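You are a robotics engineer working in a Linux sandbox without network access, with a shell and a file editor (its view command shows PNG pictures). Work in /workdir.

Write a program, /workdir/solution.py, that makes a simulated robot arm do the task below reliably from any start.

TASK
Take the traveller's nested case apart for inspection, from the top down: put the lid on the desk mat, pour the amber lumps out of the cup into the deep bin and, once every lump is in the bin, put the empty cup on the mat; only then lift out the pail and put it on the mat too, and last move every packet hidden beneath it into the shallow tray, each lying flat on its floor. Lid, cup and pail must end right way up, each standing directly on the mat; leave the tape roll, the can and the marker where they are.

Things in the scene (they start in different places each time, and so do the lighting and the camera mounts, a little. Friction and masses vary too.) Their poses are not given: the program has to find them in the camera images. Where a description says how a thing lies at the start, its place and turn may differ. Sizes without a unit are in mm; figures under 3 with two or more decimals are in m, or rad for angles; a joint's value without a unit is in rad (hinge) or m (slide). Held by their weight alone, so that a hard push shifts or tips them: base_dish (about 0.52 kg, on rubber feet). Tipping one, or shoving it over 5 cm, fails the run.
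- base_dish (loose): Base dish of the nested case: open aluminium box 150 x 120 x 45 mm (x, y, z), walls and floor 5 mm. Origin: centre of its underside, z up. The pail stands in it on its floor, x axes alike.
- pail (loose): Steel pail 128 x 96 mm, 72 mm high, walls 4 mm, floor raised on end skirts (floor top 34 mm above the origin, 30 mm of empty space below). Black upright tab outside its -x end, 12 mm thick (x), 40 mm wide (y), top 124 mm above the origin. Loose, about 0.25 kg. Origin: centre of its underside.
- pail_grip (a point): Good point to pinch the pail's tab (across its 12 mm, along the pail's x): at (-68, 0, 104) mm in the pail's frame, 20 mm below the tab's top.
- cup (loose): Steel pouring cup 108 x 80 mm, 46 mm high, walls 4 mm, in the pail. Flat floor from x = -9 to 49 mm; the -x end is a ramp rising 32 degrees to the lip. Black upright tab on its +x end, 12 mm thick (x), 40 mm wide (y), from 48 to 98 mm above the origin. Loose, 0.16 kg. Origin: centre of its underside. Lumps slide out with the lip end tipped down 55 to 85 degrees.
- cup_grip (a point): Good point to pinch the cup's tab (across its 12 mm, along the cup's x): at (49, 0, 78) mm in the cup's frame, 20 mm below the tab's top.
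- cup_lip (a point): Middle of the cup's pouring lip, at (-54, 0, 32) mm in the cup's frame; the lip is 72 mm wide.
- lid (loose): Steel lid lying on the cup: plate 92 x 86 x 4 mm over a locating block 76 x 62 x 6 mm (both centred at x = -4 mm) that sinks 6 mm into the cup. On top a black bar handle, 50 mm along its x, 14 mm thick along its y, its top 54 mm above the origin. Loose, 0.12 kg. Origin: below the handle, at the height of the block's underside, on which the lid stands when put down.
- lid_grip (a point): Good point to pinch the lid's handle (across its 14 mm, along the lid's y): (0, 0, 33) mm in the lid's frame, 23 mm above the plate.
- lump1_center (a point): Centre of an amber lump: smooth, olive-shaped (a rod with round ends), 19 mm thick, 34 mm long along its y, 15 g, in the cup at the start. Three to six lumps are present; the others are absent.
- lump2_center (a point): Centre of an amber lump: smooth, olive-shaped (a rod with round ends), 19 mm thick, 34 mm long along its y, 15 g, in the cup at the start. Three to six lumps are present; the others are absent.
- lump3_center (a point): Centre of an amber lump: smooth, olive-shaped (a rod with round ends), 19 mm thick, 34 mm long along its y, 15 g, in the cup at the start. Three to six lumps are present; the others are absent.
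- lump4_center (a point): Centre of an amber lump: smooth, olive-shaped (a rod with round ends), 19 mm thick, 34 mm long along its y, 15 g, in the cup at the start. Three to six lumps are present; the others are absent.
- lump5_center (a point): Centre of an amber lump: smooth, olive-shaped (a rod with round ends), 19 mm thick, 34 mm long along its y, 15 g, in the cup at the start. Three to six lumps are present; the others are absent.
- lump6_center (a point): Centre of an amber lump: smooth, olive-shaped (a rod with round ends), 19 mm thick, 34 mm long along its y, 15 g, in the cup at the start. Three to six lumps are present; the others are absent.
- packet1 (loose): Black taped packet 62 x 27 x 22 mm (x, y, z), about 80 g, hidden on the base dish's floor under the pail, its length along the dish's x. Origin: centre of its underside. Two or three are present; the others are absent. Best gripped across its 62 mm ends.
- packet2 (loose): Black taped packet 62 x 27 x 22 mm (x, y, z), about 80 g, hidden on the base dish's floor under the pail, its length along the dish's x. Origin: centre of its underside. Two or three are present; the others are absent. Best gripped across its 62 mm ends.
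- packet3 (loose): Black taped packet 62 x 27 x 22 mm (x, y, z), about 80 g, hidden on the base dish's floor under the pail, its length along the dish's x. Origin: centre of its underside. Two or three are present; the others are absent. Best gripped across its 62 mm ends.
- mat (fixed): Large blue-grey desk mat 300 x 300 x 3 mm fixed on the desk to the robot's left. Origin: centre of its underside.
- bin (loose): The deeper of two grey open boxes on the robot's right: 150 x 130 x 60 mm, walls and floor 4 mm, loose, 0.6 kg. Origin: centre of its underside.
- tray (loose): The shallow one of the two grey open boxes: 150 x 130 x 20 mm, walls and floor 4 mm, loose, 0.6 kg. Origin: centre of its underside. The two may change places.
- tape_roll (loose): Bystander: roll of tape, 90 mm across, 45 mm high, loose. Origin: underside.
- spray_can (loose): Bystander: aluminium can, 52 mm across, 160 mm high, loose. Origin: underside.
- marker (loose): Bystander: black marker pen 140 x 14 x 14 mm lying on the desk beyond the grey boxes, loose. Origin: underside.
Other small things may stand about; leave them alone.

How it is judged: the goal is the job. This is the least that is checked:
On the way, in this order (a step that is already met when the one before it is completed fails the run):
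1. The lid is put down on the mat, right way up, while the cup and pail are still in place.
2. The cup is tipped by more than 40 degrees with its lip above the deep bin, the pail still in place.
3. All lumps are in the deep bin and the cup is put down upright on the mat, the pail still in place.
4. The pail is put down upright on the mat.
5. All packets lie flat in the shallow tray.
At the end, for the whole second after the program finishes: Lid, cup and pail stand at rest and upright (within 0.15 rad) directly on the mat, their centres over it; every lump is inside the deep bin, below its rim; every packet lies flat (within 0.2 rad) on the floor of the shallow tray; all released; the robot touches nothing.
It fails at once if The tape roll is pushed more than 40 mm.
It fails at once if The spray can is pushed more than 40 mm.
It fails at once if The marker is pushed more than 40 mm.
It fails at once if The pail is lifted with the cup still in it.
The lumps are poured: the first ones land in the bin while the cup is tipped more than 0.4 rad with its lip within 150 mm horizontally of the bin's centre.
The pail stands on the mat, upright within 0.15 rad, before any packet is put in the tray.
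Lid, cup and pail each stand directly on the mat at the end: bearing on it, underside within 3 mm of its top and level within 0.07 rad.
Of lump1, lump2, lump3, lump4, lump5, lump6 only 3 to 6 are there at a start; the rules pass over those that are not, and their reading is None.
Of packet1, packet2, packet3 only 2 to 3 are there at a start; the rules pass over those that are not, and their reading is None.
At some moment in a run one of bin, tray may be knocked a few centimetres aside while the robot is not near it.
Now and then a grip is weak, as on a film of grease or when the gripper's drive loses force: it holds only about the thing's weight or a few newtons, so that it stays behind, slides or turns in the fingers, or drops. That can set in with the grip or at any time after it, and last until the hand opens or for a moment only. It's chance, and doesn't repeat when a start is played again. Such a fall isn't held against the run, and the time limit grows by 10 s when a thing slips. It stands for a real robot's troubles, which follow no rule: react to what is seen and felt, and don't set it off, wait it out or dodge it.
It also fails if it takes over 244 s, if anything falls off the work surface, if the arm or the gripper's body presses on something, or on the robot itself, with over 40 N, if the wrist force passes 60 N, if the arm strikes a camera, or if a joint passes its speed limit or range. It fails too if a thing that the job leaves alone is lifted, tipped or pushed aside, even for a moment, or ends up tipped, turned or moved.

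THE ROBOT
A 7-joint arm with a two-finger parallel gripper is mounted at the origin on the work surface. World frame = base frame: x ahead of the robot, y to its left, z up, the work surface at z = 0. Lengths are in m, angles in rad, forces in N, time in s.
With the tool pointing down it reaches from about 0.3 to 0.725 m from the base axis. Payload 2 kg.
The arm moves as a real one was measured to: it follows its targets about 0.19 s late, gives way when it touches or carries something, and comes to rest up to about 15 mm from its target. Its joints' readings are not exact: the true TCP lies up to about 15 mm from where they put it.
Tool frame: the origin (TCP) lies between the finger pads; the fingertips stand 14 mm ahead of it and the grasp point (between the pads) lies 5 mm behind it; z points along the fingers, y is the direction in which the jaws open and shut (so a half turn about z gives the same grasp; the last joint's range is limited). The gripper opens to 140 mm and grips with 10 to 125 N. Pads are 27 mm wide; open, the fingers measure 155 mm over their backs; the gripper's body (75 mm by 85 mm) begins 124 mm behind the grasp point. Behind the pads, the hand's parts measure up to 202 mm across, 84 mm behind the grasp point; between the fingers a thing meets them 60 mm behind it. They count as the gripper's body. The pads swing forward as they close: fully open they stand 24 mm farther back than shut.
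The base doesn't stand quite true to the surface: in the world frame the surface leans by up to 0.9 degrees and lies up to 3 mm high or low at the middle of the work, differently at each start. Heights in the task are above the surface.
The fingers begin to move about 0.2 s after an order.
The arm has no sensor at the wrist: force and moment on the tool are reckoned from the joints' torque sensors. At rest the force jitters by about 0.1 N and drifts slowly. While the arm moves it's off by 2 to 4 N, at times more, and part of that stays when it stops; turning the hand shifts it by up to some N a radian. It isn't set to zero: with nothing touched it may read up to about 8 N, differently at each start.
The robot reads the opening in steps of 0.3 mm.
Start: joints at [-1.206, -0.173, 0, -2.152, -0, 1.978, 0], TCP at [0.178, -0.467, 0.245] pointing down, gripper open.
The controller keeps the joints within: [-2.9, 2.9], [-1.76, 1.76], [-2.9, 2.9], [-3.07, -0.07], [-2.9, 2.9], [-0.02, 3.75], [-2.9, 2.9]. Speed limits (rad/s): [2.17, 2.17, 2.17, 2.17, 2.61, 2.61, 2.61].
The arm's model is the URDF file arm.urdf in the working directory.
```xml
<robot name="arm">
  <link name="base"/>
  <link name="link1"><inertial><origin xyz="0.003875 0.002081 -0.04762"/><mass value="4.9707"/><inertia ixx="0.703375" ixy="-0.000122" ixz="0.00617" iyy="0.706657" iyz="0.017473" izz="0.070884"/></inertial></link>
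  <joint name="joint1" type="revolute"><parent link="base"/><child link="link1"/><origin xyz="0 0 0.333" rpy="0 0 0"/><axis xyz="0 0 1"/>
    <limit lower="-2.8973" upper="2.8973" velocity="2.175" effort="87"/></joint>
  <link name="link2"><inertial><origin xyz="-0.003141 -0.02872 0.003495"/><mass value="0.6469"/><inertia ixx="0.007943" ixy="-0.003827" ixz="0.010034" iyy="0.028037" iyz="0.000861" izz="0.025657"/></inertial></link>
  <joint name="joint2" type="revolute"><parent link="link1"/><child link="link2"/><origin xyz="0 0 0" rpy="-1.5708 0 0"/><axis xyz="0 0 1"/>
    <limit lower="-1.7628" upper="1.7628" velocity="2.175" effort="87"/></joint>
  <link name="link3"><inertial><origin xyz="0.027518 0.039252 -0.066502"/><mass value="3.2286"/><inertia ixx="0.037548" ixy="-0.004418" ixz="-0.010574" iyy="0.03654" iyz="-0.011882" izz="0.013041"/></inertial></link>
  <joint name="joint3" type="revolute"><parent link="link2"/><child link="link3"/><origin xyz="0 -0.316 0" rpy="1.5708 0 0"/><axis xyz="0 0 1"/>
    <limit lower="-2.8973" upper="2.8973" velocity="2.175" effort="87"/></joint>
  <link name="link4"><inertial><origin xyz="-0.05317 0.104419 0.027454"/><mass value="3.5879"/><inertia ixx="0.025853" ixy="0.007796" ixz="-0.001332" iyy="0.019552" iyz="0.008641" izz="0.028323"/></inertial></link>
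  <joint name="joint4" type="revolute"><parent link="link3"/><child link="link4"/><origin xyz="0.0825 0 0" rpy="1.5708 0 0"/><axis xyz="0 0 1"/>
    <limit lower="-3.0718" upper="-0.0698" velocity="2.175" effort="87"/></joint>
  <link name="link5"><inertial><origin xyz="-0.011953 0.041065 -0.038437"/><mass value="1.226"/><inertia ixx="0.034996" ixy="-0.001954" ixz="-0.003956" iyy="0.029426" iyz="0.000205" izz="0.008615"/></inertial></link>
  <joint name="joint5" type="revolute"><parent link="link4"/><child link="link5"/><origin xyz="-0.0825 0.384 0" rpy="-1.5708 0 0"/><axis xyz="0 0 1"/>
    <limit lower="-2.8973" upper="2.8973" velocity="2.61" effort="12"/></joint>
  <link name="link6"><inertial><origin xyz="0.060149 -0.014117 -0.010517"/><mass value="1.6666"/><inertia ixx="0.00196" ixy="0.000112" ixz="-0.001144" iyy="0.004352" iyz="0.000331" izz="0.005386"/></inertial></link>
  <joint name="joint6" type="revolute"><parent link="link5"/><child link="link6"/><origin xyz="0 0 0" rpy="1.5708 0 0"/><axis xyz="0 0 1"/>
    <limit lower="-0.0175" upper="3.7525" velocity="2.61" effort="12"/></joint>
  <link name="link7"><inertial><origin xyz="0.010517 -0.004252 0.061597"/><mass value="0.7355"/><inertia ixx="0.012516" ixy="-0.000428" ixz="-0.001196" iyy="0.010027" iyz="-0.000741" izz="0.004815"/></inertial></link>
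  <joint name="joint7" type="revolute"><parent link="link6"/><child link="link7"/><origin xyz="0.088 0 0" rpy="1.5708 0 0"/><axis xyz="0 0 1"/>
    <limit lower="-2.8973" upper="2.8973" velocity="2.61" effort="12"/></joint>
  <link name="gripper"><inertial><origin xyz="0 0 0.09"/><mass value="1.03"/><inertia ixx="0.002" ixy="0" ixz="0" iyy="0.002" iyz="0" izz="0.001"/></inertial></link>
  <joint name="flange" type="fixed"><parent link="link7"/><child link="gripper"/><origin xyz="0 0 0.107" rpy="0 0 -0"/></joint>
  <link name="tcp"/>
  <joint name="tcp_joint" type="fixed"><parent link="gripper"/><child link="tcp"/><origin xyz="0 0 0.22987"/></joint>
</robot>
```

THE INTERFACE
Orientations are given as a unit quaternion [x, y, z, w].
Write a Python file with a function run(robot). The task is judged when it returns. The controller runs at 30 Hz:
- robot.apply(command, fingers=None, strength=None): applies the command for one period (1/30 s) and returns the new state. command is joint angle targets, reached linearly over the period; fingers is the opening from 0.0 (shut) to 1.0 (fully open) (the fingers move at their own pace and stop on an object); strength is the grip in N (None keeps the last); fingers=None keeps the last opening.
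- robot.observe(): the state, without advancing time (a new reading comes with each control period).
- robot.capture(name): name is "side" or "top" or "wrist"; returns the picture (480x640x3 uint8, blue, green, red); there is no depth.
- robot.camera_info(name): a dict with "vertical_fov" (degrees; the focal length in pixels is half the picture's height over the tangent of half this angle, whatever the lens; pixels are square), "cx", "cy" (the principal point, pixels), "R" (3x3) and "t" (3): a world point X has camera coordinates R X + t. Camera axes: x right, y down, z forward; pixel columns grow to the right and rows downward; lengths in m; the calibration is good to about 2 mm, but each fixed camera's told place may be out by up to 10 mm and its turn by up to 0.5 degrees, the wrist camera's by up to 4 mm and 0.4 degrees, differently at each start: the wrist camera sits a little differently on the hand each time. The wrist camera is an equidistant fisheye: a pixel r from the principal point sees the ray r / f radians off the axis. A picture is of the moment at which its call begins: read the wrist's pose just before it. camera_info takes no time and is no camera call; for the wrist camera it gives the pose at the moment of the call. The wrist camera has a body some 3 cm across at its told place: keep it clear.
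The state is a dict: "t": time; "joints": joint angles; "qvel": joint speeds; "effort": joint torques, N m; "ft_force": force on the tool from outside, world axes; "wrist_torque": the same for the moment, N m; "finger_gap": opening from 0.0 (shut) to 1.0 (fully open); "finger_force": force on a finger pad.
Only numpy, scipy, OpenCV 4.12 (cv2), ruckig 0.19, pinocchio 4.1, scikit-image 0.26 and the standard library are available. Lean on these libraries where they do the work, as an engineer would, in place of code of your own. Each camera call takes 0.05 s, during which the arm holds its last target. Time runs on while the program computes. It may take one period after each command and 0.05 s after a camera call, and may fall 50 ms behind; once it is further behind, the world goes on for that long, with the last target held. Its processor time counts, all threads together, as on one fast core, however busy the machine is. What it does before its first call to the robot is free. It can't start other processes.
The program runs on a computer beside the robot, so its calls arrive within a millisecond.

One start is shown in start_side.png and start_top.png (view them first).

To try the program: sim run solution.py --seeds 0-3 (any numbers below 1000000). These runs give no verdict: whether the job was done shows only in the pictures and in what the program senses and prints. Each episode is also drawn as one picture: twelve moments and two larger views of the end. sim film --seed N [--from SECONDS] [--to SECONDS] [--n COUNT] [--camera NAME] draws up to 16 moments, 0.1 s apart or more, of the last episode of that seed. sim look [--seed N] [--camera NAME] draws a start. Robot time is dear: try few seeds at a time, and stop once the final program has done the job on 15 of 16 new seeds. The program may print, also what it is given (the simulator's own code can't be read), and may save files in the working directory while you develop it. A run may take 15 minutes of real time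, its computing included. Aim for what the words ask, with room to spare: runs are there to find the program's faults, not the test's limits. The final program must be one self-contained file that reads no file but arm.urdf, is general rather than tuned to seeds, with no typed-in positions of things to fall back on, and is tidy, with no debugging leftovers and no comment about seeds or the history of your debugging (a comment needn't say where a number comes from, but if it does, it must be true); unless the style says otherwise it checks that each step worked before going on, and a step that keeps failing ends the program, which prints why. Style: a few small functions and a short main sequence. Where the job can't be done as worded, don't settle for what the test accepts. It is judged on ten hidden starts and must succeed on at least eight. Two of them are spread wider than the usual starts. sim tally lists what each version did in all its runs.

View /workdir/start_side.png

View /workdir/start_top.png

```bash
cd /workdir; ls -la; sim --help; nproc; python -V
```

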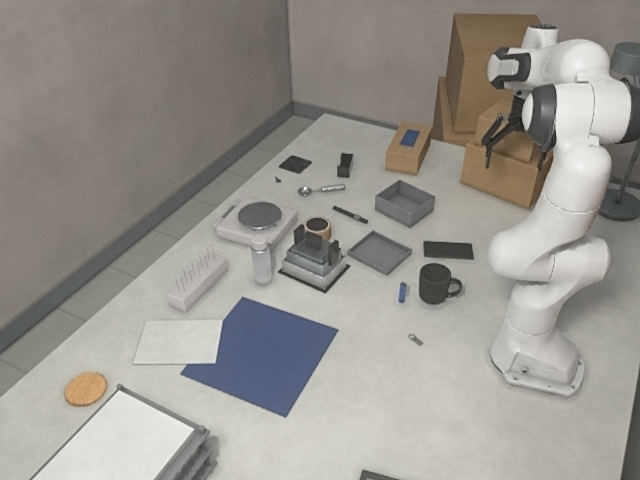

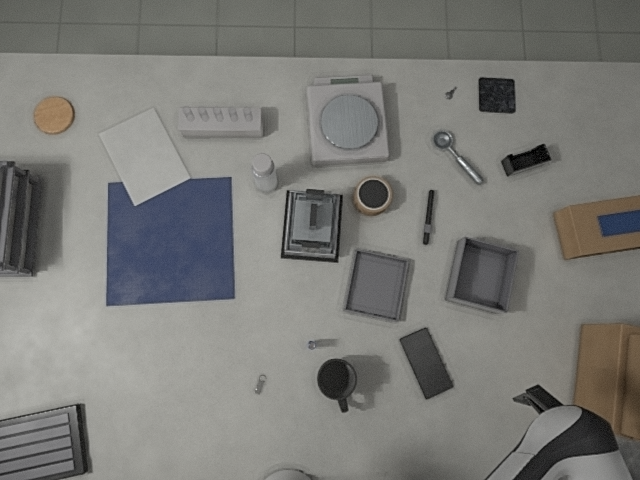

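```text
total 788
drwxr-xr-x  3 agent agent   4096 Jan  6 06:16 .
drwxr-xr-x 23 root  root    4096 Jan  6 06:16 ..
-rw-r--r--  1 agent agent   3564 Jan  1  1970 arm.urdf
drwxr-xr-x  2 agent agent   4096 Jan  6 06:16 pics
-rw-r--r--  1 agent agent 392929 Jan  1  1970 start_side.png
-rw-r--r--  1 agent agent 396626 Jan  1  1970 start_top.png
usage: sim [-h] {run,look,film,tally} ...

positional arguments:
  {run,look,film,tally}

options:
  -h, --help            show this help message and exit
4
Python 3.13.15
```

```bash
cd /workdir; for c in run look film tally; do sim $c --help; done; ls pics; for s in 0 1 2 3 4 5; do sim look --seed $s --camera top; done; sim look --seed 0 --camera wrist; which sim; python -c "import matplotlib" ; pip list 2>/dev/null
```

```text
usage: sim run [-h] [--seeds SEEDS] [--film] program

positional arguments:
  program

options:
  -h, --help     show this help message and exit
  --seeds SEEDS
  --film
usage: sim look [-h] [--seed SEED] [--camera CAMERA]

options:
  -h, --help       show this help message and exit
  --seed SEED
  --camera CAMERA
usage: sim film [-h] [--seed SEED] [--from START] [--to STOP] [--n N]
                [--camera CAMERA]

options:
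  -h, --help       show this help message and exit
  --seed SEED
  --from START
  --to STOP
  --n N
  --camera CAMERA
usage: sim tally [-h] [program]

positional arguments:
  program

options:
  -h, --help  show this help message and exit
picture: /workdir/pics/look_1.png
picture: /workdir/pics/look_2.png
picture: /workdir/pics/look_3.png
picture: /workdir/pics/look_4.png
picture: /workdir/pics/look_5.png
picture: /workdir/pics/look_6.png
picture: /workdir/pics/look_7.png
/bin/sim
Traceback (most recent call last):
  File "<string>", line 1, in <module>
    import matplotlib
ModuleNotFoundError: No module named 'matplotlib'
```

```bash
cd /workdir; cat > mont.py <<'E'
import sys,cv2,numpy as np
out=sys.argv[1]; n=int(sys.argv[2]); ims=[cv2.imread(f) for f in sys.argv[3:]]
while len(ims)%n: ims.append(ims[0]*0)
cv2.imwrite(out,np.vstack([np.hstack(ims[i:i+n]) for i in range(0,len(ims),n)]))
E
python mont.py m.png 3 pics/look_[1-6].png
```

View /workdir/m.png

View /workdir/pics/look_7.png

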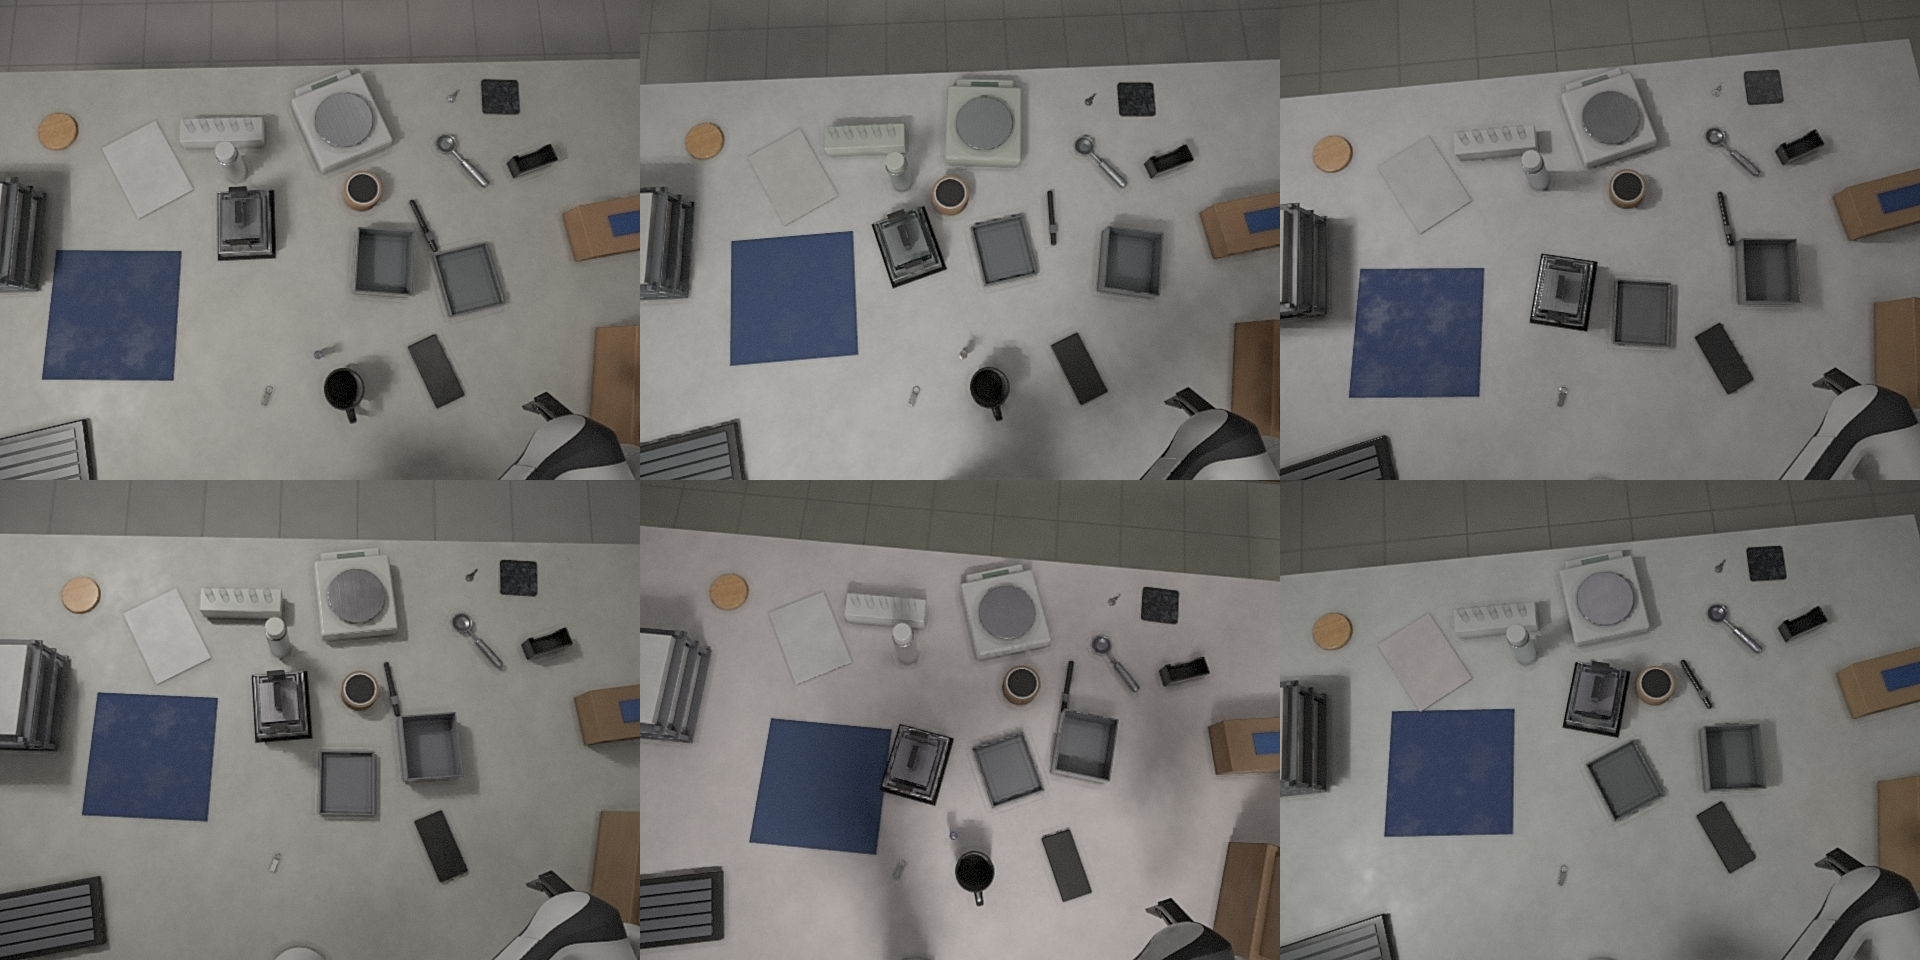

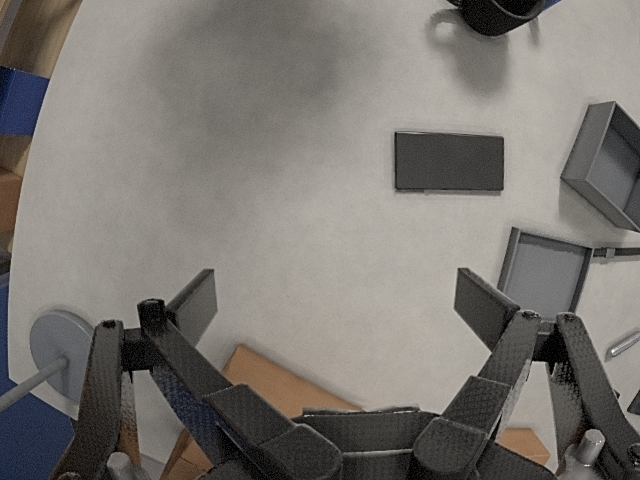

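```bash
cd /workdir; mkdir -p d; cat > p0.py <<'E'
import pickle,time,numpy as np
def run(robot):
    s=robot.observe(); print(s)
    D={}
    for c in ('top','side','wrist'):
        i=robot.camera_info(c); D[c]=(robot.capture(c),i); print(c,i)
    D['s']=s
    pickle.dump(D,open('d/start_%d.pkl'%time.time_ns(),'wb'))
    print([a for a in dir(robot) if a[0]!='_'])
E
time sim run p0.py --seeds 0-1; ls d pics; sim tally
```

```text
seed 0: ran (1.45 s)
  peaks (forces smoothed over 0.04 s; joint_speed as a share of its limit): {'wrist_N': 0.06, 'joint_speed': 0.0}
  printed:
    {'t': 0.0, 'joints': array([-1.20600214e+00, -1.73698880e-01,  4.36532343e-05, -2.15119112e+00,
           -2.20907333e-08,  1.97847807e+00,  4.13363708e-06]), 'qvel': array([-0.00163199, -0.00101284, -0.00129416, -0.0001557 ,  0.00086812,
            0.00225104,  0.00011395]), 'effort': array([ -1.58170668, -26.60782615,  -1.7497547 ,  25.61907614,
             0.19844255,   3.090578  ,   0.09846003]), 'ft_force': array([ 2.23996448,  1.93447352, -3.08901181]), 'wrist_torque': array([ 0.30020319, -0.23389729,  0.07053871]), 'finger_force': 0.0, 'finger_gap': 0.9994285714285712}
    top {'vertical_fov': 50.17169401289163, 'cx': 317.2317956613689, 'cy': 235.28893539260838, 'R': array([[-0.02861493, -0.99953204, -0.01081168],
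           [-0.9785964 ,  0.03021742, -0.20355831],
           [ 0.20378975,  0.00475546, -0.97900313]]), 't': array([-0.0394928 ,  0.61687198,  1.11477624])}
    side {'vertical_fov': 44.06776242511297, 'cx': 323.69509983062545, 'cy': 249.14269400994908, 'R': array([[-0.86418254, -0.50302665,  0.01235847],
           [-0.3335526 ,  0.55429719, -0.76255969],
           [ 0.37673759, -0.66311297, -0.6467998 ]]), 't': array([0.4937821 , 0.29621924, 1.48613935])}
    wrist {'vertical_fov': 65.70646984690485, 'cx': 319.2200120222194, 'cy': 240.45895547806123, 'R': array([[ 9.34518020e-01,  3.55915319e-01, -5.96342249e-04],
           [ 3.48196964e-01, -9.13902504e-01,  2.08665011e-01],
           [ 7.37220753e-02, -1.95208857e-01, -9.77986993e-01]]), 't': array([ 0.00943756, -0.51686045,  0.35548161])}
    ['Unreachable', 'apply', 'camera_info', 'capture', 'observe']
seed 1: ran (1.45 s)
  peaks (forces smoothed over 0.04 s; joint_speed as a share of its limit): {'wrist_N': 0.05, 'joint_speed': 0.0}
  printed:
    {'t': 0.0, 'joints': array([-1.20599957e+00, -1.73699674e-01,  4.72128566e-07, -2.15119478e+00,
            7.85691894e-07,  1.97848469e+00, -1.26477228e-06]), 'qvel': array([-0.00134994,  0.00026125,  0.00168286,  0.00118074,  0.00094179,
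            0.00156289,  0.00087118]), 'effort': array([  1.13210865, -25.94062761,   1.05868681,  23.5968203 ,
             0.79761764,   2.23161795,  -0.03424042]), 'ft_force': array([-0.3669005 , -3.53449397, -0.84214956]), 'wrist_torque': array([-0.02520762,  0.01043456, -0.05551933]), 'finger_force': 0.0, 'finger_gap': 0.9994285714285712}
    top {'vertical_fov': 50.17169401289163, 'cx': 317.2317956613689, 'cy': 235.28893539260838, 'R': array([[-0.04033329, -0.99912823, -0.01077068],
           [-0.9789487 ,  0.04167261, -0.19980701],
           [ 0.20008166,  0.00248507, -0.97977607]]), 't': array([-0.01199096,  0.60852402,  1.13612352])}
    side {'vertical_fov': 44.06776242511297, 'cx': 323.69509983062545, 'cy': 249.14269400994908, 'R': array([[-0.87945829, -0.47596192, -0.00365662],
           [-0.30517585,  0.56975068, -0.7630543 ],
           [ 0.36526816, -0.66995851, -0.64632404]]), 't': array([0.50743475, 0.27866943, 1.50999186])}
    wrist {'vertical_fov': 65.70646984690485, 'cx': 319.2200120222194, 'cy': 240.45895547806123, 'R': array([[ 9.34531963e-01,  3.55878718e-01, -5.89565013e-04],
           [ 3.48159709e-01, -9.13916277e-01,  2.08666853e-01],
           [ 7.37212790e-02, -1.95211106e-01, -9.77986604e-01]]), 't': array([ 0.00943479, -0.51686106,  0.35548304])}
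    ['Unreachable', 'apply', 'camera_info', 'capture', 'observe']
2 run
d:
start_1799216307030414990.pkl
start_1799216307619961579.pkl

pics:
look_1.png
look_2.png
look_3.png
look_4.png
look_5.png
look_6.png
look_7.png
version 1, p0.py: 2 runs, on seeds 0-1; peak wrist force 0 N, highest fall 0 mm, largest shift of a thing to be left alone 0 mm
The program as it stands hasn't run.

real	0m10.301s
user	0m0.055s
sys	0m0.039s
```

```bash
cd /workdir; cat > a.py <<'E'
import pickle,glob,numpy as np,pinocchio as pin
np.set_printoptions(precision=4,suppress=True)
m=pin.buildModelFromUrdf('arm.urdf');d=m.createData();f=m.getFrameId('tcp')
for p in sorted(glob.glob('d/start*')):
    D=pickle.load(open(p,'rb'));pin.framesForwardKinematics(m,d,D['s']['joints']);T=d.oMf[f].homogeneous
    print(T)
    for c in ('top','side','wrist'):
        i=D[c][1];C=np.eye(4);C[:3,:3]=i['R'].T;C[:3,3]=-i['R'].T@i['t'];print(c,C[:3,3])
    print(np.linalg.inv(T)@C)
E
python a.py
```

```text
[[ 0.3568 -0.9342  0.0004  0.1785]
 [-0.9342 -0.3568 -0.0009 -0.4674]
 [ 0.001   0.     -1.      0.2456]
 [ 0.      0.      0.      1.    ]]
top [ 0.3754 -0.0634  1.2165]
side [-0.0344  1.0697  1.181 ]
wrist [ 0.1449 -0.4063  0.4555]
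[[ 0.0009  0.9782  0.2077 -0.0688]
 [-1.      0.0008  0.0008  0.0096]
 [ 0.0006 -0.2077  0.9782 -0.21  ]
 [ 0.      0.      0.      1.    ]]
[[ 0.3568 -0.9342  0.0004  0.1785]
 [-0.9342 -0.3568 -0.0009 -0.4674]
 [ 0.001  -0.     -1.      0.2456]
 [ 0.      0.      0.      1.    ]]
top [ 0.3679 -0.0402  1.2346]
side [-0.0202  1.0944  1.1904]
wrist [ 0.1449 -0.4063  0.4555]
[[ 0.0009  0.9782  0.2077 -0.0688]
 [-1.      0.0008  0.0008  0.0096]
 [ 0.0006 -0.2077  0.9782 -0.21  ]
 [ 0.      0.      0.      1.    ]]
```

```bash
cd /workdir; cat > p1.py <<'E'
import pickle,time,numpy as np,pinocchio as pin
from scipy.spatial.transform import Rotation as Rot, Slerp
np.set_printoptions(precision=4,suppress=True,linewidth=150)
M=pin.buildModelFromUrdf('arm.urdf');Dd=M.createData();F=M.getFrameId('tcp')
def fk(q):
    pin.framesForwardKinematics(M,Dd,q);return Dd.oMf[F].homogeneous.copy()
def ik(T,q):
    q=q.copy()
    for _ in range(50):
        C=fk(q);e=np.r_[T[:3,3]-C[:3,3],pin.log3(T[:3,:3]@C[:3,:3].T)]
        if np.abs(e).max()<1e-5:break
        J=pin.computeFrameJacobian(M,Dd,q,F,pin.LOCAL_WORLD_ALIGNED)
        P=J.T@np.linalg.inv(J@J.T+1e-5*np.eye(6));n=np.zeros(7);n[2]=-q[2]*.1
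        q+=P@e+n-P@J@n
    return q
def down(p,yaw):
    T=np.eye(4);T[:3,:3]=Rot.from_euler('z',yaw).as_matrix()@np.diag([1,-1,-1]);T[:3,3]=p;return T
def run(robot):
    s=robot.observe();q=s['joints'].copy();shots=[];log=[]
    def shot(c):
        i=robot.camera_info(c);shots.append((c,robot.capture(c),i,robot.observe()))
    def go(T,dur,fing=None):
        nonlocal q
        A=fk(q);w=pin.log3(T[:3,:3]@A[:3,:3].T);n=int(dur*30)
        for k in range(1,n+25):
            u=min(k/n,1);u=u**3*(10-15*u+6*u*u);X=np.eye(4);X[:3,:3]=pin.exp3(w*u)@A[:3,:3];X[:3,3]=A[:3,3]+(T[:3,3]-A[:3,3])*u
            q=ik(X,q);s=robot.apply(q,fing);log.append((q,s))
        print(s['t'],fk(s['joints'])[:3,3]-T[:3,3],s['joints']-q,s['ft_force'],s['finger_gap'])
    shot('top');shot('side')
    i=shots[0][2];r=i['R'].T@np.array([(245-i['cx'])/512.6,(222-i['cy'])/512.6,1]);c=-i['R'].T@i['t'];p=c+r*(0.09-c[2])/r[2];print(p)
    go(down([.45,-.25,.25],0),2);shot('wrist')
    go(down([.5,-.15,.2],0),1);shot('wrist')
    go(down([p[0],p[1],.25],0),2);shot('wrist')
    go(down([p[0],p[1],.18],0),1,.3);shot('wrist')
    go(down([p[0],p[1],.18],1.57),2,0);shot('wrist');shot('top');shot('side')
    go(down([p[0],p[1],.18],-1.57),3,.6);shot('wrist')
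    pickle.dump((shots,log),open('d/p1.pkl','wb'))
E
sim run p1.py --seeds 0; python - <<'E'
import pickle,cv2,numpy as np
S,L=pickle.load(open('/workdir/d/p1.pkl','rb'))
w=[s[1] for s in S if s[0]=='wrist']
cv2.imwrite('/workdir/m.png',np.vstack([np.hstack(w[:3]),np.hstack(w[3:])]))
E
```

View /workdir/m.png

```text
seed 0: ran (17.6 s)
  peaks (forces smoothed over 0.04 s; joint_speed as a share of its limit): {'wrist_N': 1.32, 'joint_speed': 0.74}
  printed:
    [0.6456 0.1044 0.09  ]
    2.9 [-0.0034 -0.     -0.0029] [-0.0148 -0.0133  0.016  -0.0233 -0.0067  0.0163  0.0175] [-7.9616  0.5046 -6.7138] 0.9994285714285712
    4.75 [-0.0026 -0.0014  0.0004] [-0.013   0.0048  0.0109  0.0094 -0.0038 -0.0171 -0.0138] [-8.2548 -0.0091 -4.1872] 0.9994285714285712
    7.6 [-0.0012 -0.0005 -0.0028] [-0.0161 -0.0172  0.0125 -0.0346  0.0067  0.0293 -0.0191] [-9.6349  0.3326 -4.7533] 0.9994285714285712
    9.45 [-0.0009 -0.0013 -0.0011] [-0.0161  0.0104  0.0137  0.0154  0.0008 -0.018  -0.0155] [-8.0896 -1.6691 -2.4565] 0.2993571428571428
    12.3 [-0.0015  0.0034 -0.0007] [-0.0137  0.01    0.0131  0.0154  0.0143 -0.0175  0.0112] [ -5.6726 -13.4278  -5.7852] 0.0
    16.25 [-0.0004 -0.0031 -0.0006] [ 0.0128  0.01   -0.0163  0.0153 -0.0024 -0.0174 -0.0172] [ 3.8816  0.0457 -4.5136] 0.6010714285714285
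seed 0 drawn, picture: /workdir/pics/film_3_0.png
1 run
```

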